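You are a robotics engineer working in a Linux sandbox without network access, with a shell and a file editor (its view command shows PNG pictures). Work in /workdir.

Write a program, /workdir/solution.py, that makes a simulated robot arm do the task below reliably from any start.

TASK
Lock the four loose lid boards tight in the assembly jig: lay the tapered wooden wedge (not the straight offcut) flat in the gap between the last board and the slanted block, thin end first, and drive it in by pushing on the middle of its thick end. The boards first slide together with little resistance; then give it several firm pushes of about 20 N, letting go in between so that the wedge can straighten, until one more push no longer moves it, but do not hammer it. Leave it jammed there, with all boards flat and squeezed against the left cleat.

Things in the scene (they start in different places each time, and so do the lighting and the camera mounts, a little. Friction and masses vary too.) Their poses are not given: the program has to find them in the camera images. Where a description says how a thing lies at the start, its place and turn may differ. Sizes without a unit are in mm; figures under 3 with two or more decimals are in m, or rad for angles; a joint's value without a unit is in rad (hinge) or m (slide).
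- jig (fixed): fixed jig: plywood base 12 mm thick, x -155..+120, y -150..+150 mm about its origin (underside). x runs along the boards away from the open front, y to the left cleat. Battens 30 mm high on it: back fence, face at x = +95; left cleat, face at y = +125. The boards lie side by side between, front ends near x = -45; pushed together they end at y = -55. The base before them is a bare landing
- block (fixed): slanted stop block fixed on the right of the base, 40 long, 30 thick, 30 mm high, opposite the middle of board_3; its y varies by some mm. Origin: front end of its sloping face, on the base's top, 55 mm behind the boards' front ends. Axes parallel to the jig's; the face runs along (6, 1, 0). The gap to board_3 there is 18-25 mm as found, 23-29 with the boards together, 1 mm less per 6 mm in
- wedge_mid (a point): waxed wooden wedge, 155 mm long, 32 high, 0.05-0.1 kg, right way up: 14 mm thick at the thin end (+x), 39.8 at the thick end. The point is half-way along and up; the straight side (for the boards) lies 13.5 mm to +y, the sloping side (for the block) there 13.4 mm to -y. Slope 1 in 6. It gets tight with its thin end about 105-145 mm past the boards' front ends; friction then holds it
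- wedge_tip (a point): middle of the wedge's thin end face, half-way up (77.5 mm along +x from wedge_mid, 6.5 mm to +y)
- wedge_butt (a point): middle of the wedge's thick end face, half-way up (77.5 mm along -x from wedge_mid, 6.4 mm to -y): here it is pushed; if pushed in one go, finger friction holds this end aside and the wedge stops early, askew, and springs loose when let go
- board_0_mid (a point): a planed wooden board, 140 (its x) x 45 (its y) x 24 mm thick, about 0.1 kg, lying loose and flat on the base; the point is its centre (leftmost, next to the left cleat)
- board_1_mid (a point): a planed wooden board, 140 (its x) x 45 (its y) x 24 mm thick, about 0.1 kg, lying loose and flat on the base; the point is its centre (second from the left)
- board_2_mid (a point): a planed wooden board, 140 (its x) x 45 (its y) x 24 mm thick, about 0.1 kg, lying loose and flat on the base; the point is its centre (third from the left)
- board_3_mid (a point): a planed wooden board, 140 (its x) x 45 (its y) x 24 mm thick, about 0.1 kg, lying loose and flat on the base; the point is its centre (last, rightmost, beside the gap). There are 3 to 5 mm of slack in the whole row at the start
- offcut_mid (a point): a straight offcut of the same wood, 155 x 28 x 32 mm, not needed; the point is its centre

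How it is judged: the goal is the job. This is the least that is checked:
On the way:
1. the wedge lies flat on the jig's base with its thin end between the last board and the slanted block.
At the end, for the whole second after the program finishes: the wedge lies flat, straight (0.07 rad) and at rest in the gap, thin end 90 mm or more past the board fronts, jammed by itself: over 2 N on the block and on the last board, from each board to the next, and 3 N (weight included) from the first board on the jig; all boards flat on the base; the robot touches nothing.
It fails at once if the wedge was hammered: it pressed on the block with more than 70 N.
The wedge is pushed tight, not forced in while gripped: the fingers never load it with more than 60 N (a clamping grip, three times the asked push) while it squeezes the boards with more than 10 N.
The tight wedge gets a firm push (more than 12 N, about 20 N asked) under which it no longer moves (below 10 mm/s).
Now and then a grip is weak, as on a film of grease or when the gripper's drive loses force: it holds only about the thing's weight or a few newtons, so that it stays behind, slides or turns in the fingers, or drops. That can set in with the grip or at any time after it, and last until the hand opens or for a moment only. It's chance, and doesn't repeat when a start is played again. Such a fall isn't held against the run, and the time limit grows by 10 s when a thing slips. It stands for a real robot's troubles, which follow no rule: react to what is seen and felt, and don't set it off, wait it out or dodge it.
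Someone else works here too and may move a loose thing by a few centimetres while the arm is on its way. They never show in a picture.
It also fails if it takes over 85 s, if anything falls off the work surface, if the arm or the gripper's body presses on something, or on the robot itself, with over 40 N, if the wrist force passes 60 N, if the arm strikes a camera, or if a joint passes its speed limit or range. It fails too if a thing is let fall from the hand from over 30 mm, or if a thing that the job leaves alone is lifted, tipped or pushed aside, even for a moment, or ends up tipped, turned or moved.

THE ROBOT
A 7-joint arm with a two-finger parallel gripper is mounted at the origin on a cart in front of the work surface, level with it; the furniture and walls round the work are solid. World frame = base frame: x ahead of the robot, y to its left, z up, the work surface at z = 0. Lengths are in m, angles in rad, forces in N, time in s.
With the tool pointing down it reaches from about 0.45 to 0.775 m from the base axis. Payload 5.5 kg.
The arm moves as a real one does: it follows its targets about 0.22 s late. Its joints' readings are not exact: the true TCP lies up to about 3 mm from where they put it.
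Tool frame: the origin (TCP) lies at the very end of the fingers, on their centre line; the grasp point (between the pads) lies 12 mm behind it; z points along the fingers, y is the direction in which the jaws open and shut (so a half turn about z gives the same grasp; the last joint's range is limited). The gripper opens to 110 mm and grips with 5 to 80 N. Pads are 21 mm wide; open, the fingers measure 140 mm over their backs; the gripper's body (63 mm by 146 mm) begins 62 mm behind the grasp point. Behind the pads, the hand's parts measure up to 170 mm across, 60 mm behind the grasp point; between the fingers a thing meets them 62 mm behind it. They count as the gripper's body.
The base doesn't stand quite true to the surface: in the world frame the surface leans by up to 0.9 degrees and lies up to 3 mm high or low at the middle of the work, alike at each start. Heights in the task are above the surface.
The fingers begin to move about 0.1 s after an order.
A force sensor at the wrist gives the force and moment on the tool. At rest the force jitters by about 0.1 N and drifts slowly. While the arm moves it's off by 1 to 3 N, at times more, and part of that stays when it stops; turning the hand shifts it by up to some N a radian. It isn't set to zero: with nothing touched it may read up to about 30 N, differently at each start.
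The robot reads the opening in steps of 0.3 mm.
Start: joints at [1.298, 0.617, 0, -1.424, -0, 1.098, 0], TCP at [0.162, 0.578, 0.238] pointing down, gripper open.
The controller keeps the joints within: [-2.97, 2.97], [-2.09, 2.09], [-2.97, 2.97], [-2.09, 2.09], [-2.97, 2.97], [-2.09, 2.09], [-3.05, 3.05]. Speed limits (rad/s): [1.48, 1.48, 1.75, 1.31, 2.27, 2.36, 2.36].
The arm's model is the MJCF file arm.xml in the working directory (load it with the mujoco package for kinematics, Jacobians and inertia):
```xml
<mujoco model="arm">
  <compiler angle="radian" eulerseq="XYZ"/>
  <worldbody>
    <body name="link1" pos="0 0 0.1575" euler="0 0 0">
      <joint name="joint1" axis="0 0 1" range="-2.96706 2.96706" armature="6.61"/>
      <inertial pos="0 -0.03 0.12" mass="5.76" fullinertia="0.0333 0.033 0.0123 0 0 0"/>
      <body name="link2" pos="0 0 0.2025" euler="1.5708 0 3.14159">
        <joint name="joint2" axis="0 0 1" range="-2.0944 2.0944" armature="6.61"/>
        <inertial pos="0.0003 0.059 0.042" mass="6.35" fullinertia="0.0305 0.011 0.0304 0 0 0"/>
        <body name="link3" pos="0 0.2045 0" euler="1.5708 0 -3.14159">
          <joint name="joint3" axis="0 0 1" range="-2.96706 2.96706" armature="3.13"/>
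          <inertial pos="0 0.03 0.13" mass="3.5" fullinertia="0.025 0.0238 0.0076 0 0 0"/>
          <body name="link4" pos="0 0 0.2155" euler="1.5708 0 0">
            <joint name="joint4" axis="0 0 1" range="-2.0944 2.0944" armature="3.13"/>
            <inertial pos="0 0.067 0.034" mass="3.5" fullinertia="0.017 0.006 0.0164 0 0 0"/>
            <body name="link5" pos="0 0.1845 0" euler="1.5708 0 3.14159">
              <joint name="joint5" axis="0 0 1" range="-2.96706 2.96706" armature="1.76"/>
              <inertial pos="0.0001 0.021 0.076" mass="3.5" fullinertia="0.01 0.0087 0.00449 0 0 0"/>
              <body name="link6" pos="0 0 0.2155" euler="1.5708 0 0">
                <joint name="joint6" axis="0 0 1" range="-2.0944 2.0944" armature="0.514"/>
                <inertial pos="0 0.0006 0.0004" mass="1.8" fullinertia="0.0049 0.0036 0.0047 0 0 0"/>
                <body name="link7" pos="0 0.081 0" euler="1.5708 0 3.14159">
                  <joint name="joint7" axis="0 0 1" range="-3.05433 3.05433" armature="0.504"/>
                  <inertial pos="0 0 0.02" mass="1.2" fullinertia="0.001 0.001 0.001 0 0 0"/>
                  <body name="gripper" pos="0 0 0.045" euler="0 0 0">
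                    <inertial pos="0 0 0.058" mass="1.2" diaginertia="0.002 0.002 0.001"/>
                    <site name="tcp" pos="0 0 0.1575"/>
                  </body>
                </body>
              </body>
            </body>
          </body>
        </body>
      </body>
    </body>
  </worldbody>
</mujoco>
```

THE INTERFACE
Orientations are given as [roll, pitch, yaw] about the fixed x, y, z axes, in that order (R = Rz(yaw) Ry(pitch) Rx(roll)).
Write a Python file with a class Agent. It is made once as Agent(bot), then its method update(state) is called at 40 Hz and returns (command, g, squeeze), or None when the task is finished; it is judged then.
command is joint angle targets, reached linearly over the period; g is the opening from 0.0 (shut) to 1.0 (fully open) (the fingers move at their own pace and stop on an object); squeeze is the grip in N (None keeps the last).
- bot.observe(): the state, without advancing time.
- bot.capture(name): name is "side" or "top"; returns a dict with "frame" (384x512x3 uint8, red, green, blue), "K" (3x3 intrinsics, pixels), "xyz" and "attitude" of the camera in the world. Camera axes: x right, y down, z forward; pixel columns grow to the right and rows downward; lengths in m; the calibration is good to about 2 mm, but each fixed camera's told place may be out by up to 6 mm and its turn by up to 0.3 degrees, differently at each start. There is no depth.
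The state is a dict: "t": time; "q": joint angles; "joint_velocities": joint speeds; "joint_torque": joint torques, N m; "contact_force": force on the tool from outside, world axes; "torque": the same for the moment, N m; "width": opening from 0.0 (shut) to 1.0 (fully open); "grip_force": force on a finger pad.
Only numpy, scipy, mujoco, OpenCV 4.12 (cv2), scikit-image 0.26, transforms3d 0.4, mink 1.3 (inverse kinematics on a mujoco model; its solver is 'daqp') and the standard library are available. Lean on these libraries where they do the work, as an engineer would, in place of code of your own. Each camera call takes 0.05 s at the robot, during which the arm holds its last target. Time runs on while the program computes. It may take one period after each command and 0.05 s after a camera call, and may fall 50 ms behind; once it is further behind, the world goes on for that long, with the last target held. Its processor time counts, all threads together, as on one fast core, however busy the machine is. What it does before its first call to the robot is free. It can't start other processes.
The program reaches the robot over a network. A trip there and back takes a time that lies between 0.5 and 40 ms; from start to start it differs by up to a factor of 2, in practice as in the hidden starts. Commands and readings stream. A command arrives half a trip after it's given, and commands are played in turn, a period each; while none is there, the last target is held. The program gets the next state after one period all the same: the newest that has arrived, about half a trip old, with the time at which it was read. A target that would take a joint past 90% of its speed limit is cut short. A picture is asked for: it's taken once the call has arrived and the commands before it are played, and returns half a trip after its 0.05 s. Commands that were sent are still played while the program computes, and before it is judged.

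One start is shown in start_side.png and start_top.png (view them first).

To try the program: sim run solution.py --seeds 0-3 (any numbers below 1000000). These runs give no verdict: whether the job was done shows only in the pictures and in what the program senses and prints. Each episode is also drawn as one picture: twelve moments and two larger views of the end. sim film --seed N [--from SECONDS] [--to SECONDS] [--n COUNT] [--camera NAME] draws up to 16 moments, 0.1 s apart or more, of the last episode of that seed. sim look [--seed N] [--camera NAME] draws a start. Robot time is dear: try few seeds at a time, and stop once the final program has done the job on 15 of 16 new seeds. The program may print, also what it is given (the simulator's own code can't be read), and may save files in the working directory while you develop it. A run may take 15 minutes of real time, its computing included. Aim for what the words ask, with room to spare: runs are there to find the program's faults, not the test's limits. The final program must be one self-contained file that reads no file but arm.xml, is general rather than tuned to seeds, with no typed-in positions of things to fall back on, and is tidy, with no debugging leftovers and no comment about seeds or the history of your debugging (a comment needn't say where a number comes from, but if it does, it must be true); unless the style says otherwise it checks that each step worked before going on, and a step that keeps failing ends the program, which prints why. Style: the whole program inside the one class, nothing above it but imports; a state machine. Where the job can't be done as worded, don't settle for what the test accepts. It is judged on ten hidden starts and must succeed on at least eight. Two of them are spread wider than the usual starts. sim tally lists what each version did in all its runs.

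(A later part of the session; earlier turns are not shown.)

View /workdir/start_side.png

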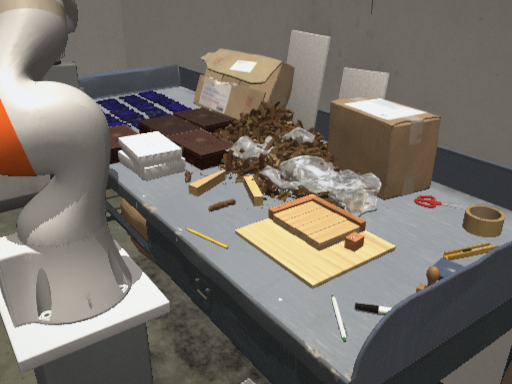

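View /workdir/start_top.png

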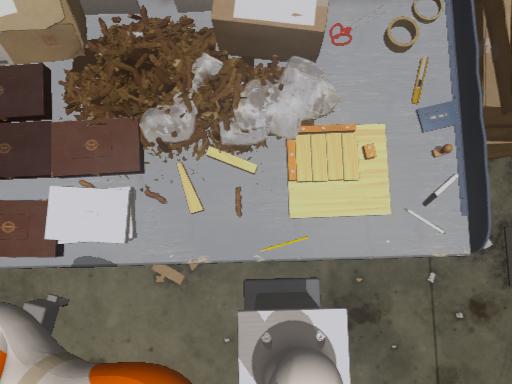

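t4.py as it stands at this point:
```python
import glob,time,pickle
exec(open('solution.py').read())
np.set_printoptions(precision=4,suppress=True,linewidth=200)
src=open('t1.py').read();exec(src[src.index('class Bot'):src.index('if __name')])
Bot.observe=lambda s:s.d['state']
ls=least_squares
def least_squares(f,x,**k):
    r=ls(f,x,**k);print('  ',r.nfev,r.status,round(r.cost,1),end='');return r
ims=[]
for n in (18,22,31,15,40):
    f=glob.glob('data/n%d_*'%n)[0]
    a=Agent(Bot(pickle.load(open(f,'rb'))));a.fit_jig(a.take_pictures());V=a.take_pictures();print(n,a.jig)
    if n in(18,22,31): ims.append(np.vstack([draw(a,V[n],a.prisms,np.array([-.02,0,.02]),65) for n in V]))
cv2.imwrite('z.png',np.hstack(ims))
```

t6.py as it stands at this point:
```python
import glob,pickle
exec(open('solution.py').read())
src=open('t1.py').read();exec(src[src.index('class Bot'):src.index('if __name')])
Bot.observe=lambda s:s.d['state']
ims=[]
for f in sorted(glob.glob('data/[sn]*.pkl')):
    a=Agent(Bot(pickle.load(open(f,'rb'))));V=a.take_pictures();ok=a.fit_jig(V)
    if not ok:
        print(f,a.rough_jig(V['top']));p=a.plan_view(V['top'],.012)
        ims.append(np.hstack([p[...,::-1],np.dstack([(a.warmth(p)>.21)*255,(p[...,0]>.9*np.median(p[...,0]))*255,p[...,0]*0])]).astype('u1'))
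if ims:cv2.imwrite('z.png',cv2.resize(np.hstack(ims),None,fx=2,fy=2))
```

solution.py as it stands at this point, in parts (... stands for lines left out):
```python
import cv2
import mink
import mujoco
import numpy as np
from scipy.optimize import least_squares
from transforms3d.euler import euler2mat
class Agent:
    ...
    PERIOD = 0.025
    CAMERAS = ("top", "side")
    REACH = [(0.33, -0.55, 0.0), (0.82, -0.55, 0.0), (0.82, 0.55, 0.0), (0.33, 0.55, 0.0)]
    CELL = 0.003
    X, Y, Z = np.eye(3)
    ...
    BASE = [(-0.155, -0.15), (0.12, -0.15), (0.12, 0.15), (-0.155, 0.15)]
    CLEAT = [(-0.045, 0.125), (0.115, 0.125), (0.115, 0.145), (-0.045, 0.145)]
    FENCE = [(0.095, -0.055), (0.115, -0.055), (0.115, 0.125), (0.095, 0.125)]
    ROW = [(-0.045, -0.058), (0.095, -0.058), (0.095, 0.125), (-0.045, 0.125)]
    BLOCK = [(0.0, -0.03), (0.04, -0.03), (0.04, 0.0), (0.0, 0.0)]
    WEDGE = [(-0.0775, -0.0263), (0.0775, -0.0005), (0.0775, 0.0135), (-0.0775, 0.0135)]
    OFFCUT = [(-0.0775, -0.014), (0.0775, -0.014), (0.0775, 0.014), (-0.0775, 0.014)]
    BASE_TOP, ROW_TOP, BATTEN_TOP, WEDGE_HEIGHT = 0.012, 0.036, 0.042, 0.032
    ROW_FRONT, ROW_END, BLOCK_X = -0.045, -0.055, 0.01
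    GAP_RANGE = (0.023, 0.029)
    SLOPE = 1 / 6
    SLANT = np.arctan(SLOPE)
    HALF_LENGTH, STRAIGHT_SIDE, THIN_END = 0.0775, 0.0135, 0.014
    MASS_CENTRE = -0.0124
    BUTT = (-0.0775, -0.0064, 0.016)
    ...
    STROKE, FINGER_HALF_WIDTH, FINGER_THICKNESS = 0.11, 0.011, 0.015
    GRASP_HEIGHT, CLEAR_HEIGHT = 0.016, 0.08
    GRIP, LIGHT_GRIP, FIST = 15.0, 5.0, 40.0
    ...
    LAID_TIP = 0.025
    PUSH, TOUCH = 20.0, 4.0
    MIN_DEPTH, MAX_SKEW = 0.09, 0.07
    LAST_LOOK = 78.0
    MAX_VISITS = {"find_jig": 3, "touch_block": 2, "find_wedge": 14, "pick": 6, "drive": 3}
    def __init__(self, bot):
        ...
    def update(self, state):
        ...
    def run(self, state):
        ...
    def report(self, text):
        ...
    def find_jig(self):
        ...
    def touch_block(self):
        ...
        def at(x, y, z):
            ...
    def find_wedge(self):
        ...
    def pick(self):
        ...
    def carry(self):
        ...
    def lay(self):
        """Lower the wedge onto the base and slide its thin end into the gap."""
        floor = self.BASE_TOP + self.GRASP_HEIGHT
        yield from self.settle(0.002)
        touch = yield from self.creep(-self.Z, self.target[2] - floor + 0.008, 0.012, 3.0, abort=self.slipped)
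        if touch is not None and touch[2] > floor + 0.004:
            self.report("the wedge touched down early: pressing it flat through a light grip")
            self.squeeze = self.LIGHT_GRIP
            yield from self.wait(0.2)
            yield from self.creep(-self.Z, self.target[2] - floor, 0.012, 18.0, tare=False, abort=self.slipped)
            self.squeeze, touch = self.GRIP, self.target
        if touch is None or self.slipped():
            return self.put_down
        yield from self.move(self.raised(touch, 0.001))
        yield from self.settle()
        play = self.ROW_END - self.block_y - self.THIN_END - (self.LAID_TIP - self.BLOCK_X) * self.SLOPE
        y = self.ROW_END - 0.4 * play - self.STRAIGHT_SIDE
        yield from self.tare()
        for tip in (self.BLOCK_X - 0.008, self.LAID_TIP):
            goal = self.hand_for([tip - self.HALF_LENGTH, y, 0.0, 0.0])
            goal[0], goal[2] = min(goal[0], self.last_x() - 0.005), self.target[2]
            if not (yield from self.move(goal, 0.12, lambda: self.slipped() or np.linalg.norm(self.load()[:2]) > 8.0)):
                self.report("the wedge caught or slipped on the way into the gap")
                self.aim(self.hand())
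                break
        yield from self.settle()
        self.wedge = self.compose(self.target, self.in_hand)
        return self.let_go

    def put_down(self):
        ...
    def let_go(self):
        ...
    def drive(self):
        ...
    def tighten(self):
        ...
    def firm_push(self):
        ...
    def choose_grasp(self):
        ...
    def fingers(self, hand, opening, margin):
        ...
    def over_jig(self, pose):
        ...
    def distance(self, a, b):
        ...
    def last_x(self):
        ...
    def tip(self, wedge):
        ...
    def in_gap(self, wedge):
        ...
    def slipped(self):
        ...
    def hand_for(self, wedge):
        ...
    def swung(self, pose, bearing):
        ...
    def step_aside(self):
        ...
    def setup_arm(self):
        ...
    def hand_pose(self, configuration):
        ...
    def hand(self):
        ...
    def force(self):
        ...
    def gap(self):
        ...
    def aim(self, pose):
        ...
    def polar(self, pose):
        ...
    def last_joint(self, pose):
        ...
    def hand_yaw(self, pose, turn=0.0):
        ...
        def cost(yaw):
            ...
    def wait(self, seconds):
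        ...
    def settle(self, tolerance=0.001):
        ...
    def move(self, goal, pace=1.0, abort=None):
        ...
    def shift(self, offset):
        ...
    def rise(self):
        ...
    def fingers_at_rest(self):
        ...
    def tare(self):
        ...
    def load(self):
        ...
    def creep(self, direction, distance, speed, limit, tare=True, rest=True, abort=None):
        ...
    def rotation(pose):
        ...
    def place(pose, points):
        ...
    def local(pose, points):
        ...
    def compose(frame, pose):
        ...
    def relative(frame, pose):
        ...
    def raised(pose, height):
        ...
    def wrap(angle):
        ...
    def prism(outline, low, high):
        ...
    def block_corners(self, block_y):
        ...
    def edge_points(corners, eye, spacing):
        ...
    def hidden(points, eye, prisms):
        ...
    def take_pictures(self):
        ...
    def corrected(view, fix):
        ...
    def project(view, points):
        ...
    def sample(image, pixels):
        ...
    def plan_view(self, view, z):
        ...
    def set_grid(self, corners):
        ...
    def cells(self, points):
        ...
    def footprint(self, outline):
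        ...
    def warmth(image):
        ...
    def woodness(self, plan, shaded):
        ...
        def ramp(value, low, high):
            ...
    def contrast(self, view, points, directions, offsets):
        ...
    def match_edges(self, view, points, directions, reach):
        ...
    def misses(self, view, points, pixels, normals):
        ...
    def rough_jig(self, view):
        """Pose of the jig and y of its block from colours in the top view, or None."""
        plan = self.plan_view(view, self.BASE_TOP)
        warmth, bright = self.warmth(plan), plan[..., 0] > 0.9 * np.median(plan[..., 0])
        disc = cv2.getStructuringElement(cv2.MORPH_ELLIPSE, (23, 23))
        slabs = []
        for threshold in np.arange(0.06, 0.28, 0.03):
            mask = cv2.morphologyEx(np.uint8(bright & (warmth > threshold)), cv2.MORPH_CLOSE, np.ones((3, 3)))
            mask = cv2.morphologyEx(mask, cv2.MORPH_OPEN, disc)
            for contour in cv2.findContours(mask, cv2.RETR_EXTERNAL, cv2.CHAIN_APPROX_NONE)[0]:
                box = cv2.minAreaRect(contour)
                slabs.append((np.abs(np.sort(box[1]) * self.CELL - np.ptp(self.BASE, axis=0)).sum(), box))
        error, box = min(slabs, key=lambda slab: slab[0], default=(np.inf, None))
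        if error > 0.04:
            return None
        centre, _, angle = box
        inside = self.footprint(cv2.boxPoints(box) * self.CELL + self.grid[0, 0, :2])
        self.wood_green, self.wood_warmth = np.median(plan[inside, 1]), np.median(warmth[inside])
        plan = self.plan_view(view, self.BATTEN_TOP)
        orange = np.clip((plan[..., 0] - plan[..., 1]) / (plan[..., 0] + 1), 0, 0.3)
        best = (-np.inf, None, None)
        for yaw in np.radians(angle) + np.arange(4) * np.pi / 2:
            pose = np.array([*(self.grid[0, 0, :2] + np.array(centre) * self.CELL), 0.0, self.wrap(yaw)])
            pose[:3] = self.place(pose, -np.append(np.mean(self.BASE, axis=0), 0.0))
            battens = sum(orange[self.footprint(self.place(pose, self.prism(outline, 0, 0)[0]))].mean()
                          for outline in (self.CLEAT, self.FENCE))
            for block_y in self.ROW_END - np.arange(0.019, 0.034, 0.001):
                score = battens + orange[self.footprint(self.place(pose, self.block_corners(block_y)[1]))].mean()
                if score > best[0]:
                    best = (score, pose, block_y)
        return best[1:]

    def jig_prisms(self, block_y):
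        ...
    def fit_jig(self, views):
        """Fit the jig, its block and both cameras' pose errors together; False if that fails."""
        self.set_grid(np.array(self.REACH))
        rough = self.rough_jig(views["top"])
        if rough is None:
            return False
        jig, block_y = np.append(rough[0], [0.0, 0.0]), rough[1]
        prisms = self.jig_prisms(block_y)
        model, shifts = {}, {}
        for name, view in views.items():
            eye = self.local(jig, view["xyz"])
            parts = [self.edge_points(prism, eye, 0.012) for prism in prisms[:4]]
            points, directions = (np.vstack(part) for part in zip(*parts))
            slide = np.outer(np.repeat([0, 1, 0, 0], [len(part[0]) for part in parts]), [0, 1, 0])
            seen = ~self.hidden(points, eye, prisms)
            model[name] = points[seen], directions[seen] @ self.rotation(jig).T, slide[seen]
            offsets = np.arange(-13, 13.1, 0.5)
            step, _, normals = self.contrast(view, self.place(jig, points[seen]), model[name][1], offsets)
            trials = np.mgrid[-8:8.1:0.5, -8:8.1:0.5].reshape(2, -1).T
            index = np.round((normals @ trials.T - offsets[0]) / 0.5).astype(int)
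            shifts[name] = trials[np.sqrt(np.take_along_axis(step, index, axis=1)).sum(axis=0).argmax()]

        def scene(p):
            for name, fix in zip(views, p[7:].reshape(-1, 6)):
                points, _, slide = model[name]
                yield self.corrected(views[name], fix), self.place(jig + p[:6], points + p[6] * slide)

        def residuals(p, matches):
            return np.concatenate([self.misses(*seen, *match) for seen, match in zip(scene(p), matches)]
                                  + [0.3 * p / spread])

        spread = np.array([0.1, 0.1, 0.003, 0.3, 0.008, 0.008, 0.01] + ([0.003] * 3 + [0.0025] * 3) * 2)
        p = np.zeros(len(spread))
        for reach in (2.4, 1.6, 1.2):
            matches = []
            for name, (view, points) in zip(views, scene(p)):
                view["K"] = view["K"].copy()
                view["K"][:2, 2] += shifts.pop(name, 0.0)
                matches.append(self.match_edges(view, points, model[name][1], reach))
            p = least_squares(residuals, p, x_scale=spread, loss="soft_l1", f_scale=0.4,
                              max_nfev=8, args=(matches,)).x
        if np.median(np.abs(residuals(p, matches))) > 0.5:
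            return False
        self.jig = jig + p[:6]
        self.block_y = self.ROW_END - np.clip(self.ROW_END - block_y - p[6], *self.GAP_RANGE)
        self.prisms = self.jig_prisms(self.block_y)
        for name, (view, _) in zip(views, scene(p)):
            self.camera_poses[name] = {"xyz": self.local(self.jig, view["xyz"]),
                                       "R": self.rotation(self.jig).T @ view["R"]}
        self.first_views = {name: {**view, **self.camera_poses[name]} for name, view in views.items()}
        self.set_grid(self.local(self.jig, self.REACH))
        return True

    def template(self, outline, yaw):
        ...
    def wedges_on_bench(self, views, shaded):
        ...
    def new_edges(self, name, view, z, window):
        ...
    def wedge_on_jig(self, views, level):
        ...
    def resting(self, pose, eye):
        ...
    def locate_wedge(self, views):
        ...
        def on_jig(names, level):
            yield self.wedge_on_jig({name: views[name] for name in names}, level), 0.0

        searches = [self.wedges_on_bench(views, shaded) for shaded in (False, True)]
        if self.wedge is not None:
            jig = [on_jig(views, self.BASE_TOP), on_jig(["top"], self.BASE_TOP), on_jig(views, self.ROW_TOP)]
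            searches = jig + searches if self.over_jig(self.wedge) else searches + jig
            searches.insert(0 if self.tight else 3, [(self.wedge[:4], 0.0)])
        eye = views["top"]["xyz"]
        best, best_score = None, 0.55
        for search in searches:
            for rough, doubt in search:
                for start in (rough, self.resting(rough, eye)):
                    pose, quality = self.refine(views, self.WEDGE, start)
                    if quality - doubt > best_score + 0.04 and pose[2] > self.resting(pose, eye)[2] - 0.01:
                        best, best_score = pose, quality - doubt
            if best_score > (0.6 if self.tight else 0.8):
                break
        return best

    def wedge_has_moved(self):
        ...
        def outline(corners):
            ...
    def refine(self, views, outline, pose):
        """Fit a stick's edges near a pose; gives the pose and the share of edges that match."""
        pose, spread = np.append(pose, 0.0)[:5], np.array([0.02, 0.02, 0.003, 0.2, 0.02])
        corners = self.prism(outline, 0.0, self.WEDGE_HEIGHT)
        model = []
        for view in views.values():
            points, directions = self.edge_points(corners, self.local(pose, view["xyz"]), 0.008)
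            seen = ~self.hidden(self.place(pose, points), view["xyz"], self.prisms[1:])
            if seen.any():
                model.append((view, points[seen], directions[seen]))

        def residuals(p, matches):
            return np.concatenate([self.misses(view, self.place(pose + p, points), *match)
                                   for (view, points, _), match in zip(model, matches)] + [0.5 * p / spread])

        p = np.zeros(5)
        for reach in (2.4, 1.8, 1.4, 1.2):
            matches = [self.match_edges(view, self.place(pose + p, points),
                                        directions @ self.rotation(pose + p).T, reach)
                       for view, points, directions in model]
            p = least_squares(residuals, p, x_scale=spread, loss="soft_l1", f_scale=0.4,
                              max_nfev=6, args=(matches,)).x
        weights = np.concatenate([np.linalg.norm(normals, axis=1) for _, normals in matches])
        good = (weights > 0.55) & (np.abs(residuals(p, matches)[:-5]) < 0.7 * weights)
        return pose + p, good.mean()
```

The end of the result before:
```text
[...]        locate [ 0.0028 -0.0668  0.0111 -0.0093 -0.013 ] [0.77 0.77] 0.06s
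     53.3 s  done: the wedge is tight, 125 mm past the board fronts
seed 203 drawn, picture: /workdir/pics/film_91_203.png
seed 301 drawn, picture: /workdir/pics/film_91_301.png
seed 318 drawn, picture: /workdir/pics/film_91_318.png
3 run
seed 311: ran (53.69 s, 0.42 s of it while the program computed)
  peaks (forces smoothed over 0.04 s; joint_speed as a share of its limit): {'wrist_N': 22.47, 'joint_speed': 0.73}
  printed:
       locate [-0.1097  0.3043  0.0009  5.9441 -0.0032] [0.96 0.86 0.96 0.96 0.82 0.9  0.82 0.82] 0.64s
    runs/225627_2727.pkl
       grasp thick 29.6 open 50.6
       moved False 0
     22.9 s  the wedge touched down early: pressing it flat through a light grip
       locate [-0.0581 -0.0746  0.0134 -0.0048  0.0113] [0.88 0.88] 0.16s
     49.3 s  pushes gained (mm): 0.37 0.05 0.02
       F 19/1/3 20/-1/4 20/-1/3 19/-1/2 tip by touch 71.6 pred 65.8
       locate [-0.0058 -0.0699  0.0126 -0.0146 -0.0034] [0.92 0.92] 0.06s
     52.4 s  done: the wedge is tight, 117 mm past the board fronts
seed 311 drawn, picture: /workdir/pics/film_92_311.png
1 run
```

```bash
cd /workdir; sed -i 's/(18,22,31,15,40)/(42,18,31)/; s/if n in(18,22,31): //' t4.py; python t4.py; python -c "
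import pickle,numpy as np
R=pickle.load(open('runs/225538_2676.pkl','rb'));print(R['jig'],R['block_y'])
L=R['L'];np.set_printoptions(suppress=True,precision=1,linewidth=150)
for r in L[(L[:,0]>25.5)&(L[:,0]<28.5)][::6]: print(r[0],r[5:8]*1e3,r[9:12],r[12]*1e3)"
```

View /workdir/z.png

```text
   8 0 57.9   6 2 37.7   5 2 23.542 [ 0.5558 -0.1471 -0.0024 -0.0705 -0.0087 -0.0044]
   8 0 70.0   6 2 34.9   5 2 24.618 [ 0.5875 -0.066  -0.0064 -0.0032 -0.0029 -0.0036]
   8 0 51.7   6 2 32.4   5 2 21.631 [ 0.5766 -0.1613 -0.0037 -0.034  -0.0047  0.0174]
[ 5.99881880e-01 -1.83514175e-01 -7.05459666e-04  1.12693606e-01
 -4.38984809e-04  1.72454096e-03] -0.07907738659638183
25.5167 [-91.6 -83.4  38.5] [-0.9 -3.8  3.1] 29.298823529411763
25.6667 [-91.6 -83.4  36.7] [-1.5 -3.7  2.9] 29.298823529411763
25.8167 [-91.6 -83.4  34.9] [-1.4 -4.1  3.1] 29.298823529411763
25.9667 [-91.6 -83.4  33.1] [-1.1 -4.2  2.9] 29.298823529411763
26.1167 [-91.6 -83.4  31.3] [-1.3 -3.8  2.7] 29.298823529411763
26.2667 [-91.6 -83.4  29.5] [-1.5 -3.7  2.8] 29.298823529411763
26.4167 [-91.6 -83.4  27.7] [-1.1 -3.6  2.7] 29.298823529411763
26.5667 [-91.6 -83.4  25.9] [-1.2 -3.7  2.7] 29.298823529411763
26.7167 [-91.6 -83.4  24.1] [-1.1 -4.1  3. ] 29.298823529411763
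26.8667 [-91.6 -83.4  22.3] [-1.2 -4.   3.2] 29.298823529411763
27.0167 [-91.6 -83.3  20.8] [-0.9 -3.5  2.7] 29.298823529411763
27.1667 [-91.6 -83.3  20.2] [-1.3 -3.6  3. ] 29.298823529411763
27.3167 [-91.6 -83.4  20. ] [-1.4 -3.7  2.9] 29.298823529411763
27.4667 [-91.6 -83.4  19.6] [-1.4 -3.8  3.1] 29.298823529411763
27.6167 [-91.6 -83.4  17.8] [-4.  -1.6 21.3] 29.298823529411763
27.7667 [-91.6 -83.4  17.6] [-1.1 -3.8  3.5] 36.6235294117647
27.9167 [-91.6 -83.4  18.6] [-1.1 -3.8  4.1] 39.440723981900454
28.0667 [-91.6 -83.4  18.9] [-1.2 -3.9  4. ] 39.440723981900454
28.2167 [-91.7 -83.3  20.7] [-1.5 -3.6  2.5] 39.440723981900454
28.3667 [-91.7 -83.3  35.5] [-0.8 -3.3  3. ] 39.440723981900454
```

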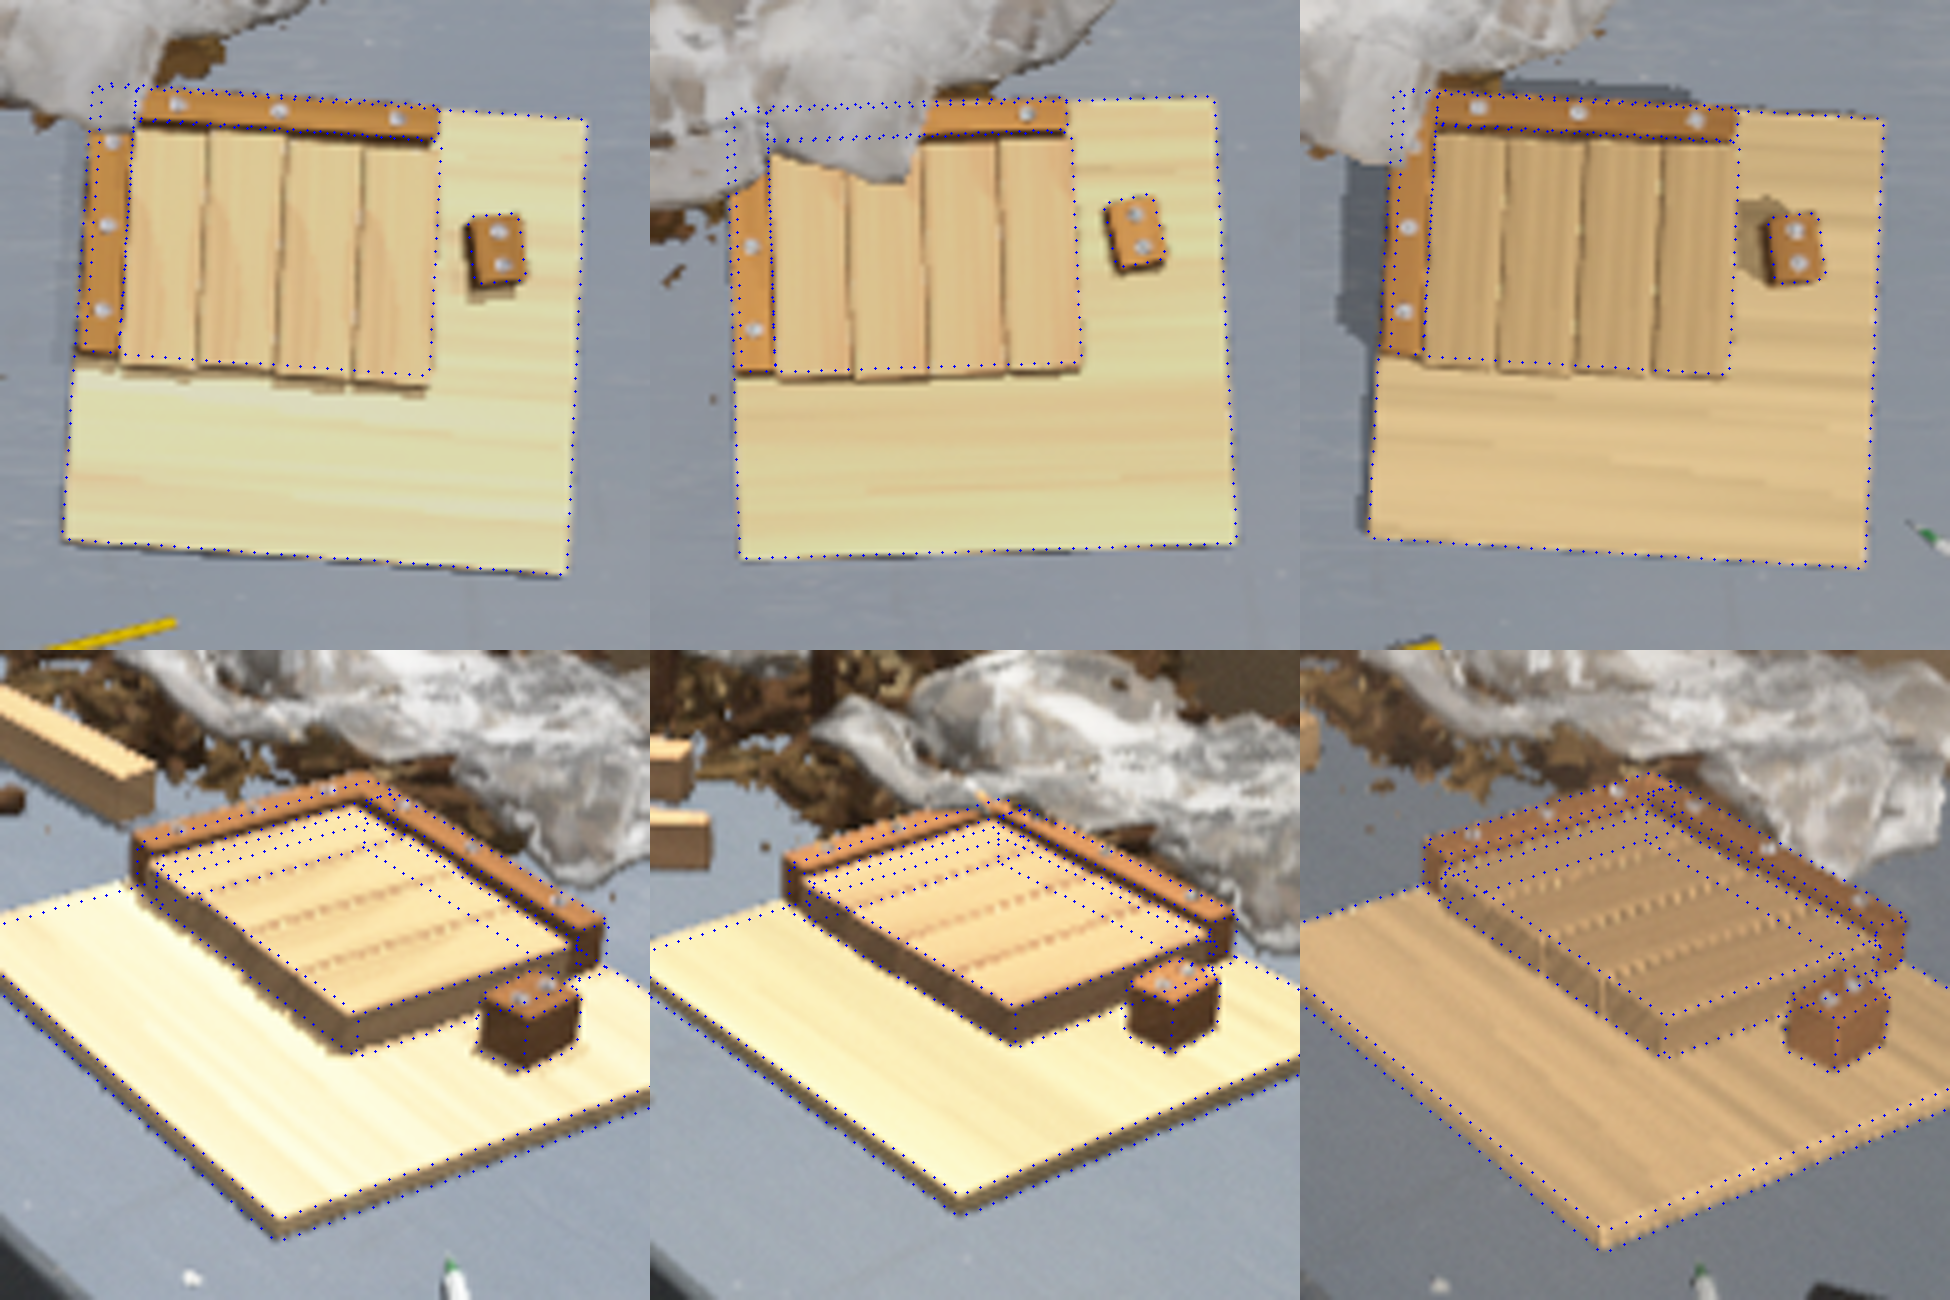

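```bash
cd /workdir; cat > t7.py <<'E'
import glob,pickle,sys
from multiprocessing import Pool
src0=open('solution.py').read()
src=open('t1.py').read();exec(src[src.index('class Bot'):src.index('def draw')])
Bot.observe=lambda s:s.d['state']
import numpy as np
np.set_printoptions(precision=1,suppress=True,linewidth=200)
rowE=("prisms[:4]]\n","prisms[:4]]\n            pp,dd=self.edge_points(prisms[4],eye,0.012);k=(pp[:,2]>.035)&((pp[:,1]>.124)|(pp[:,0]>.094))&(name=='side');parts.append((pp[k],dd[k]))\n"),("[0, 1, 0, 0]","[0, 1, 0, 0, 0]")
nobat=(("prisms[:4]]\n","prisms[:4 if name=='top' else 2]]\n"),("[0, 1, 0, 0]","[0, 1, 0, 0][:len(parts)]"))
tight=(("[0.02, 0.02, 0.003, 0.2, 0.02]","[0.02, 0.02, 0.001, 0.2, 0.005]"),)
V={'base':(),'row':rowE,'nobat':nobat,'row+tight':rowE+tight,'nobat+tight':nobat+tight}
def job(x):
    k,f=x;s=src0
    for a,b in V[k]:
        assert a in s,a
        s=s.replace(a,b)
    G={};exec(s,G);a=G['Agent'](Bot(pickle.load(open(f,'rb'))));a.fit_jig(a.take_pictures());w=a.locate_wedge(a.take_pictures())
    n=a.rotation(a.jig)[:,2];b=a.place(a.jig,[.03,-.09,0]);return [*n[:2],*(a.place(a.jig,w[:3])-b),a.place(a.jig,w[:3]*[1,1,0])[2]-b[2],w[4]]
F=sorted(glob.glob('data/[sn]*.pkl'))
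for k in V:
    R=np.array(Pool(4).map(job,[(k,f) for f in F]));n=np.median(R[:,:2],0);pl=-R[:,2:4]@n
    st=lambda e:'mean %.1f sd %.1f [%.1f %.1f]'%(1e3*e.mean(),1e3*e.std(),1e3*e.min(),1e3*e.max())
    print(k,'| nx',st(R[:,0]),'| ny',st(R[:,1]),'| z tri',st(R[:,4]-pl),'| z plane',st(R[:,5]-pl))
E
OMP_NUM_THREADS=1 python t7.py
```

```text
base | nx mean -1.8 sd 2.3 [-8.3 3.4] | ny mean -7.4 sd 3.7 [-17.2 5.0] | z tri mean -0.7 sd 2.1 [-11.3 2.7] | z plane mean -0.2 sd 1.8 [-7.3 3.6]
row | nx mean -0.2 sd 2.3 [-4.8 5.1] | ny mean -7.5 sd 3.4 [-15.4 1.2] | z tri mean -0.2 sd 2.1 [-10.1 3.5] | z plane mean 0.1 sd 1.6 [-4.2 3.2]
nobat | nx mean -3.0 sd 2.6 [-9.2 3.4] | ny mean -6.7 sd 3.1 [-12.2 3.1] | z tri mean -0.2 sd 2.1 [-12.1 3.0] | z plane mean 0.2 sd 1.5 [-4.1 3.6]
row+tight | nx mean -0.2 sd 2.3 [-4.8 5.1] | ny mean -7.5 sd 3.4 [-15.4 1.2] | z tri mean -0.1 sd 2.1 [-9.3 3.4] | z plane mean 0.1 sd 1.6 [-4.2 3.2]
nobat+tight | nx mean -3.0 sd 2.6 [-9.2 3.4] | ny mean -6.7 sd 3.1 [-12.2 3.1] | z tri mean -0.2 sd 2.1 [-11.9 3.0] | z plane mean 0.2 sd 1.5 [-4.1 3.6]
```

```bash
cd /workdir; python - <<'E'
exec(open('ed.py').read())
between("            parts = [self.edge_points(prism, eye, 0.012)","            model[name] =",'''            parts = [self.edge_points(prism, eye, 0.012) for prism in prisms]
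            points, directions = (np.vstack(part) for part in zip(*parts))
            owner = np.repeat(np.arange(len(parts)), [len(part[0]) for part in parts])
            slide = np.outer(owner == 1, self.Y)
            # Of the loose boards, only the edges along the battens are in a known place.
            at_batten = np.isclose(points[:, :2], self.ROW[2]).any(axis=1) & np.isclose(points[:, 2], self.ROW_TOP)
            seen = ~self.hidden(points, eye, prisms) & ((owner < 4) | (at_batten & (name == "side")))
''')
rep('''                break
        return best
''','''                break
        if best is not None and not self.over_jig(best) and abs(best[2]) < 0.012 and abs(best[4]) < 0.08:
            return self.resting(best, eye)
        return best
''')
rep("floor + 0.008, 0.012","floor + 0.012, 0.012")
save()
E
sed -i "s/^V=.*/V={'base':()}/" t7.py; OMP_NUM_THREADS=1 python t7.py; awk 'length>120{print FILENAME": "FNR}' solution.py; sed -n 1,450p solution.py
```

```text
base | nx mean -0.2 sd 2.3 [-4.8 5.1] | ny mean -7.5 sd 3.4 [-15.4 1.2] | z tri mean 0.1 sd 1.6 [-4.2 3.2] | z plane mean 0.1 sd 1.6 [-4.2 3.2]
import cv2
import mink
import mujoco
import numpy as np
from scipy.optimize import least_squares
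from transforms3d.euler import euler2mat


class Agent:
    """Wedges the lid boards tight in the jig.

    A state machine: each state is a generator that yields once per control period and
    returns the next state, or None to end.

        find_jig -> touch_block -> find_wedge -> pick -> carry -> lay -> find_wedge
                 -> drive -> tighten -> find_wedge -> end

    find_wedge decides from the pictures what is left to do, so a step that goes wrong
    returns there. Poses are (x, y, z, yaw[, pitch[, roll]]) in the jig's frame; the
    wedge's origin is the point of its underside below wedge_mid.
    """

    PERIOD = 0.025
    CAMERAS = ("top", "side")
    REACH = [(0.33, -0.55, 0.0), (0.82, -0.55, 0.0), (0.82, 0.55, 0.0), (0.33, 0.55, 0.0)]
    CELL = 0.003
    X, Y, Z = np.eye(3)

    # Outlines (anticlockwise) and heights of the parts.
    BASE = [(-0.155, -0.15), (0.12, -0.15), (0.12, 0.15), (-0.155, 0.15)]
    CLEAT = [(-0.045, 0.125), (0.115, 0.125), (0.115, 0.145), (-0.045, 0.145)]
    FENCE = [(0.095, -0.055), (0.115, -0.055), (0.115, 0.125), (0.095, 0.125)]
    ROW = [(-0.045, -0.058), (0.095, -0.058), (0.095, 0.125), (-0.045, 0.125)]
    BLOCK = [(0.0, -0.03), (0.04, -0.03), (0.04, 0.0), (0.0, 0.0)]
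    WEDGE = [(-0.0775, -0.0263), (0.0775, -0.0005), (0.0775, 0.0135), (-0.0775, 0.0135)]
    OFFCUT = [(-0.0775, -0.014), (0.0775, -0.014), (0.0775, 0.014), (-0.0775, 0.014)]
    BASE_TOP, ROW_TOP, BATTEN_TOP, WEDGE_HEIGHT = 0.012, 0.036, 0.042, 0.032
    ROW_FRONT, ROW_END, BLOCK_X = -0.045, -0.055, 0.01
    GAP_RANGE = (0.023, 0.029)
    SLOPE = 1 / 6
    SLANT = np.arctan(SLOPE)
    HALF_LENGTH, STRAIGHT_SIDE, THIN_END = 0.0775, 0.0135, 0.014
    MASS_CENTRE = -0.0124
    BUTT = (-0.0775, -0.0064, 0.016)

    # The hand.
    STROKE, FINGER_HALF_WIDTH, FINGER_THICKNESS = 0.11, 0.011, 0.015
    GRASP_HEIGHT, CLEAR_HEIGHT = 0.016, 0.08
    GRIP, LIGHT_GRIP, FIST = 15.0, 5.0, 40.0

    # The job.
    LAID_TIP = 0.025
    PUSH, TOUCH = 20.0, 4.0
    MIN_DEPTH, MAX_SKEW = 0.09, 0.07
    LAST_LOOK = 78.0
    MAX_VISITS = {"find_jig": 3, "touch_block": 2, "find_wedge": 14, "pick": 6, "drive": 3}

    def __init__(self, bot):
        self.setup_arm()
        self.bot = bot
        self.sensed = bot.observe()
        self.planned.update(self.sensed["q"])
        self.opening, self.squeeze = self.STROKE, self.FIST
        self.jig = np.zeros(6)
        self.camera_poses = {}
        self.wedge = None
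        self.unseen = self.bumps = 0
        self.tight = False
        self.machine = self.run(self.find_jig)

    def update(self, state):
        self.sensed = state
        if next(self.machine, "ended") == "ended":
            return None
        return self.planned.q.copy(), self.opening / self.STROKE, self.squeeze

    def run(self, state):
        visits = {}
        while state:
            name = state.__name__
            visits[name] = visits.get(name, 0) + 1
            if visits[name] > self.MAX_VISITS.get(name, np.inf):
                self.report(f"giving up: {name} keeps failing")
                return
            state = yield from state()

    def report(self, text):
        print(f"{self.sensed['t']:5.1f} s  {text}")

    # ------------------------------------------------------------------ states

    def find_jig(self):
        """Find the jig; if it is not seen, swing the arm and its shadow a little and look again."""
        yield
        found = self.fit_jig(self.take_pictures())
        self.home = self.hand_pose(self.planned)
        self.target = self.home.copy()
        if found:
            return self.touch_block
        self.report("the jig is not seen")
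        yield from self.move(self.swung(self.home, self.polar(self.home)[1] - 0.2))
        yield from self.settle()
        return self.find_jig

    def touch_block(self):
        """Feel the block's top, right side and front, to tie the cameras' jig to the arm's."""
        block = [self.BLOCK_X, self.block_y, 0.0, self.SLANT]
        along, across, up = self.rotation(block).T
        self.opening = 0.0
        top, low = self.BATTEN_TOP, self.BATTEN_TOP - 0.012
        yaw = self.hand_yaw(np.append(self.place(block, [0, 0, top]), self.SLANT))

        def at(x, y, z):
            return np.append(self.place(block, [x, y, z]), yaw)

        side, front = -0.03 - self.FINGER_THICKNESS, -self.FINGER_HALF_WIDTH
        probes = [(-up, 0.006, at(0.02, -0.015, top), [at(0.02, -0.015, 0.09), at(0.02, -0.015, top + 0.011)]),
                  (across, 0.012, at(0.02, side, low),
                   [at(0.02, side - 0.017, top + 0.008), at(0.02, side - 0.017, low)]),
                  (along, 0.012, at(front, -0.022, low),
                   [at(front - 0.017, side - 0.008, low), at(front - 0.017, -0.022, low)])]
        for direction, speed, expected, path in probes:
            for pose in path:
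                yield from self.move(pose)
            yield from self.settle(0.002)
            touch = yield from self.creep(direction, 0.034, speed, self.TOUCH)
            yield from self.shift(-0.006 * direction)
            if touch is None:
                self.report("the block is not felt where it was seen")
                yield from self.rise()
                return self.touch_block
            error = direction * ((touch - expected)[:3] @ direction)
            self.jig[:3] = self.place(self.jig, error)
            self.target[:3] -= error
        return self.find_wedge

    def find_wedge(self):
        """Look for the wedge with the arm out of the way, and choose the next step."""
        yield from self.step_aside()
        self.views = self.take_pictures()
        wedge = self.locate_wedge(self.views)
        yield
        if wedge is None:
            self.unseen += 1
            self.report("the wedge is not seen" + (", giving up" if self.unseen == 3 else ""))
            return self.find_wedge if self.unseen < 3 else None
        self.stayed = self.wedge is not None and self.distance(wedge, self.wedge) < 0.003
        self.wedge, self.unseen = wedge, 0
        if not self.in_gap(wedge):
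            self.tight = False
            return self.pick
        depth = self.tip(wedge)[0] - self.ROW_FRONT
        if self.tight and depth > self.MIN_DEPTH and abs(self.wrap(wedge[3])) < self.MAX_SKEW:
            self.report(f"done: the wedge is tight, {1000 * depth:.0f} mm past the board fronts")
            return None
        return self.drive

    def pick(self):
        """Grip the wedge from above."""
        grasp, thickness, self.opening = self.choose_grasp()
        grasp[3] = self.hand_yaw(grasp, turn=-self.wrap(self.wedge[3]))
        self.squeeze = self.GRIP
        hover = 0.025 + 0.02 * abs(self.wedge[4]) + 0.005 * self.over_jig(self.wedge)
        yield from self.move(self.raised(grasp, max(0.05, self.CLEAR_HEIGHT + 0.01 - grasp[2])))
        yield from self.move(self.raised(grasp, hover))
        yield from self.settle(0.003)
        if not self.stayed and not self.over_jig(self.wedge) and self.wedge_has_moved():
            self.report("the wedge seems to have been moved")
            return self.find_wedge
        if (yield from self.creep(-self.Z, hover, 0.009, self.TOUCH)) is not None:
            self.report("the fingers met something on the way down")
            self.bumps += 1
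            return self.find_wedge
        self.release_gap, self.opening = thickness + 0.01, 0.0
        yield from self.fingers_at_rest()
        self.held_gap = self.gap()
        if abs(self.held_gap - thickness) > 0.004:
            self.report(f"bad grip: the fingers are {1000 * self.held_gap:.1f} mm apart")
            return self.let_go
        self.in_hand = self.relative(self.target, self.wedge)
        self.in_hand[:2] += (self.held_gap - thickness) / self.SLOPE * self.rotation(self.in_hand)[:2, 0]
        return self.carry

    def carry(self):
        """Take the wedge to above the landing, beside the last board and short of the block."""
        goal = self.hand_for([self.BLOCK_X - 0.016 - self.HALF_LENGTH,
                              self.ROW_END - 0.014 - self.STRAIGHT_SIDE, self.BASE_TOP, 0.0])
        goal[2] = self.CLEAR_HEIGHT
        lifted = self.raised(self.target, max(0.03, self.CLEAR_HEIGHT - self.target[2]))
        for pose in (lifted, goal, self.raised(goal, -0.03)):
            if not (yield from self.move(pose, 0.85, self.slipped)):
                return self.put_down
        return self.lay

    def lay(self):
        """Lower the wedge onto the base and slide its thin end into the gap."""
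        floor = self.BASE_TOP + self.GRASP_HEIGHT
        yield from self.settle(0.002)
        touch = yield from self.creep(-self.Z, self.target[2] - floor + 0.012, 0.012, 3.0, abort=self.slipped)
        if touch is not None and touch[2] > floor + 0.004:
            self.report("the wedge touched down early: pressing it flat through a light grip")
            self.squeeze = self.LIGHT_GRIP
            yield from self.wait(0.2)
            yield from self.creep(-self.Z, self.target[2] - floor, 0.012, 18.0, tare=False, abort=self.slipped)
            self.squeeze, touch = self.GRIP, self.target
        if touch is None or self.slipped():
            return self.put_down
        yield from self.move(self.raised(touch, 0.001))
        yield from self.settle()
        play = self.ROW_END - self.block_y - self.THIN_END - (self.LAID_TIP - self.BLOCK_X) * self.SLOPE
        y = self.ROW_END - 0.4 * play - self.STRAIGHT_SIDE
        yield from self.tare()
        for tip in (self.BLOCK_X - 0.008, self.LAID_TIP):
            goal = self.hand_for([tip - self.HALF_LENGTH, y, 0.0, 0.0])
            goal[0], goal[2] = min(goal[0], self.last_x() - 0.005), self.target[2]
            if not (yield from self.move(goal, 0.12, lambda: self.slipped() or np.linalg.norm(self.load()[:2]) > 8.0)):
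                self.report("the wedge caught or slipped on the way into the gap")
                self.aim(self.hand())
                break
        yield from self.settle()
        self.wedge = self.compose(self.target, self.in_hand)
        return self.let_go

    def put_down(self):
        """After a slip: lower whatever is still between the fingers until it rests."""
        self.report("the wedge slipped")
        yield from self.settle(0.003)
        self.wedge = self.compose(self.target, self.in_hand)
        yield from self.creep(-self.Z, self.target[2] - self.GRASP_HEIGHT, 0.02, self.TOUCH,
                              abort=lambda: self.gap() < 0.01)
        return self.let_go

    def let_go(self):
        if self.gap() > 0.01:
            self.opening = max(self.release_gap, self.gap() + 0.006)
            yield from self.fingers_at_rest()
        return self.find_wedge

    def drive(self):
        """Push the thick end with the shut fingers until the boards have closed up."""
        self.opening, self.squeeze, self.tight = 0.0, self.FIST, False
        butt = self.place(self.wedge, self.BUTT)
        start = np.array([butt[0] - self.FINGER_HALF_WIDTH - 0.014, butt[1], self.BASE_TOP + 0.008, 0.0])
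        start[3] = self.hand_yaw(start)
        yield from self.move(self.raised(start, self.CLEAR_HEIGHT - start[2]))
        yield from self.move(start, pace=0.5)
        yield from self.settle()
        tight_tip = self.BLOCK_X + (self.ROW_END - self.block_y - self.THIN_END) / self.SLOPE
        end = [tight_tip - 2 * self.HALF_LENGTH - self.FINGER_HALF_WIDTH,
               self.ROW_END - self.STRAIGHT_SIDE + self.BUTT[1], start[2]]
        way = end - start[:3]
        touch = None
        if way[0] > 0.02:
            length = np.linalg.norm(way)
            touch = yield from self.creep(way / length, length - 0.008, 0.018, 7.0, rest=False)
        if touch is None:
            touch = yield from self.creep(self.X, self.last_x() - self.target[0], 0.008, 7.0, tare=way[0] <= 0.02)
        if touch is None:
            self.report("the wedge gave no resistance")
            yield from self.shift(-0.008 * self.X)
            return self.find_wedge
        return self.tighten

    def tighten(self):
        """Firm pushes, letting go in between, until they no longer move the wedge."""
        line, reached = self.target, []
        while not self.tight and len(reached) < 10:
            yield from self.move(np.append(self.target[0] - 0.0025, line[1:]))
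            yield from self.wait(0.3)
            x = yield from self.firm_push()
            if x is None:
                break
            reached.append(x)
            self.tight = len(reached) >= 4 and x - reached[-2] < 0.0001 and x - reached[-3] < 0.0003
        self.report("pushes gained (mm): " + " ".join(f"{1000 * gain:.2f}" for gain in np.diff(reached)))
        yield from self.shift(-0.008 * self.X)
        if self.tight and self.sensed["t"] > self.LAST_LOOK:
            self.report("done: the wedge feels tight; no time is left to look at it")
            yield from self.settle()
            return None
        self.wedge = np.array([self.target[0] + 0.008 + self.FINGER_HALF_WIDTH + self.HALF_LENGTH,
                               self.ROW_END - self.STRAIGHT_SIDE, self.BASE_TOP, 0.0])
        return self.find_wedge

    # ------------------------------------------------------------------ pieces of the job

    def firm_push(self):
        """Build the force up to PUSH, yielding sideways, and hold it; gives the hand's x then, or None."""
        yield from self.tare()
        held = []
        for _ in range(round(8.0 / self.PERIOD)):
            load = self.load()
            force = -load[0]
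            speed = [0.00022 * (self.PUSH - force), 0.0, 0.0, 0.0]
            if force > self.TOUCH:
                speed[1:3] = 0.0001 * load[1], 0.0001 * max(load[2] - 3.0, 0.0)
            self.aim(self.target + np.clip(speed, -0.01, 0.005) * self.PERIOD)
            yield
            if force > self.PUSH - 1.5:
                held.append(self.hand()[0])
            if len(held) >= 14:
                x = np.mean(held[-4:])
                self.aim([x, *self.target[1:]])
                return x
            if self.target[0] > self.last_x():
                break
        return None

    def choose_grasp(self):
        """Hand pose, wedge thickness there and jaw opening: near the centre of mass, clear of other things."""
        plan = self.plan_view(self.views["top"], self.WEDGE_HEIGHT)
        litter = cv2.morphologyEx(np.uint8(self.warmth(plan) > 0.5 * self.wood_warmth), cv2.MORPH_OPEN, np.ones((4, 4)))
        busy = litter * (0.3 + 3 * self.woodness(plan, False))
        itself = self.footprint(self.place(self.wedge, self.prism(self.WEDGE, 0, 0)[0]))
        busy[self.footprint(self.prisms[0][0] * 1.04) | (cv2.dilate(np.uint8(itself), np.ones((7, 7))) > 0)] = 0
        for _, top in self.prisms:
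            if top[0, 2] > self.wedge[2] + self.GRASP_HEIGHT - 0.004:
                busy[self.footprint(top)] = 3
        options = []
        for step, along in enumerate(self.MASS_CENTRE + 0.002 - 0.012 * np.arange(4)):
            thickness = self.THIN_END + (self.HALF_LENGTH - along + self.FINGER_HALF_WIDTH / 2) * self.SLOPE
            pose = np.append(self.place(self.wedge, [along, along * self.SLOPE / 2, self.GRASP_HEIGHT]),
                             self.wedge[3] + self.SLANT / 2)
            for room, risk in ((0.0105, 0), (0.007, 6)):
                opening = thickness + 2 * (room + 0.003 * self.bumps)
                clashes = sum(busy[self.footprint(low)].sum() for low, _ in self.fingers(pose, opening, 0.004))
                options.append((clashes + 2 * abs(step - self.bumps) + risk, pose, thickness, opening))
        return min(options, key=lambda option: option[0])[1:]

    def fingers(self, hand, opening, margin):
        """The two fingers as prisms, grown by a margin."""
        x, inner = self.FINGER_HALF_WIDTH + margin, opening / 2
        outer = inner + self.FINGER_THICKNESS + margin
        return [self.place(hand, self.prism([(-x, y0), (x, y0), (x, y1), (-x, y1)], 0.0, 0.08))
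                for y0, y1 in ((inner, outer), (-outer, -inner))]

    def over_jig(self, pose):
        return cv2.pointPolygonTest(np.float32(self.BASE), (pose[0], pose[1]), True) > -0.04

    def distance(self, a, b):
        """How far apart two poses of the wedge are, its turn included."""
        return np.linalg.norm([*(a[:2] - b[:2]), self.HALF_LENGTH * self.wrap(a[3] - b[3])])

    def last_x(self):
        """How far the fingers can push before they reach the boards' front ends."""
        return self.ROW_FRONT - self.FINGER_HALF_WIDTH - 0.002

    def tip(self, wedge):
        return self.place(wedge, [self.HALF_LENGTH, self.STRAIGHT_SIDE - self.THIN_END / 2, 0.0])

    def in_gap(self, wedge):
        x, y, _ = self.tip(wedge)
        return (x > self.BLOCK_X + 0.003 and self.block_y < y < self.ROW_END and abs(self.wrap(wedge[3])) < 0.2
                and abs(wedge[2] - self.BASE_TOP) < 0.006 and abs(wedge[4]) < 0.06)

    def slipped(self):
        return abs(self.gap() - self.held_gap) > 0.002

    def hand_for(self, wedge):
        """The hand's pose that brings the held wedge to a pose."""
        hand = self.compose(wedge, self.relative(self.in_hand, np.zeros(4)))
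        hand[3] = self.target[3] + self.wrap(hand[3] - self.target[3])
        if abs(self.last_joint(hand)) > 3.0:
            hand[3] += 2 * np.pi * np.sign(self.last_joint(hand))
        return hand

    def swung(self, pose, bearing):
        """The pose turned about the base to a bearing, with the last joint where it is now."""
        radius, _, z, _ = self.polar(pose)
        return np.append(self.local(self.jig, [radius * np.cos(bearing), radius * np.sin(bearing), z]),
                         self.target[3] + bearing - self.polar(self.target)[1])

    def step_aside(self):
        """Go to where the jig was first seen from, so that the shadows match; elsewhere on a retry."""
        yield from self.rise()
        bearing = (self.polar(self.home)[1], -0.4, 0.95)[self.unseen]
        yield from self.move(self.swung(self.home, bearing))
        yield from self.settle(0.02)

    # ------------------------------------------------------------------ arm

    def setup_arm(self):
        model = mujoco.MjModel.from_xml_path("arm.xml")
        self.measured, self.planned = mink.Configuration(model), mink.Configuration(model)
        self.tcp_task = mink.FrameTask("tcp", "site", position_cost=1.0, orientation_cost=0.5)
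        self.elbow_task = mink.PostureTask(model, cost=[0, 0, 0.1, 0, 0, 0, 0])
        self.elbow_task.set_target(np.zeros(model.nq))

    def hand_pose(self, configuration):
        """TCP (x, y, z, yaw) in the jig's frame."""
        frame = configuration.get_transform_frame_to_world("tcp", "site")
        turn = self.rotation(self.jig).T @ frame.rotation().as_matrix()
        return np.append(self.local(self.jig, frame.translation()), np.arctan2(turn[1, 0], turn[0, 0]))

    def hand(self):
        self.measured.update(self.sensed["q"])
        pose = self.hand_pose(self.measured)
        pose[3] = self.target[3] + self.wrap(pose[3] - self.target[3])
        return pose

    def force(self):
        return np.asarray(self.sensed["contact_force"]) @ self.rotation(self.jig)

    def gap(self):
        return self.sensed["width"] * self.STROKE

    def aim(self, pose):
        """Set the joint targets for a TCP pose, the fingers square to the jig."""
        self.target = np.array(pose, float)
        turn = self.rotation(self.jig) @ euler2mat(np.pi, 0.0, pose[3])
        self.tcp_task.set_target(mink.SE3.from_rotation_and_translation(
            mink.SO3.from_matrix(turn), self.place(self.jig, pose[:3])))
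        for _ in range(2):
            velocity = mink.solve_ik(self.planned, [self.tcp_task, self.elbow_task], 1.0, "daqp", damping=1e-6)
            self.planned.integrate_inplace(velocity, 1.0)

    def polar(self, pose):
        x, y, z = self.place(self.jig, pose[:3])
        return np.array([np.hypot(x, y), np.arctan2(y, x), z, pose[3]])

    def last_joint(self, pose):
        """Where the last joint will stand at a pose."""
        change = self.polar(pose) - self.polar(self.target)
        return self.planned.q[6] + change[1] - change[3]

    def hand_yaw(self, pose, turn=0.0):
        """The yaw equal to the pose's, give or take half turns, that suits the last joint.

        It leaves room for the hand to turn on by the given angle on its way to the jig.
        """
        def cost(yaw):
            first, second = self.last_joint([*pose[:3], yaw]), self.last_joint([-0.1, -0.08, 0.0, yaw + turn])
            return abs(first - self.planned.q[6]) + 100 * (abs(first) > 2.85) + 10 * (abs(second) > 2.85)

        nearest = self.target[3] + self.wrap(pose[3] - self.target[3])
        return min(nearest + np.pi * np.arange(-2, 3), key=cost)

    def wait(self, seconds):
        for _ in range(round(seconds / self.PERIOD)):
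            yield

    def settle(self, tolerance=0.001):
        for _ in range(40):
            if np.linalg.norm((self.hand() - self.target)[:3]) < tolerance:
                break
            yield

    def move(self, goal, pace=1.0, abort=None):
        """Smooth move on an arc about the base, keeping high on long swings; False if abort() cut it short."""
        start = self.polar(self.target)
```

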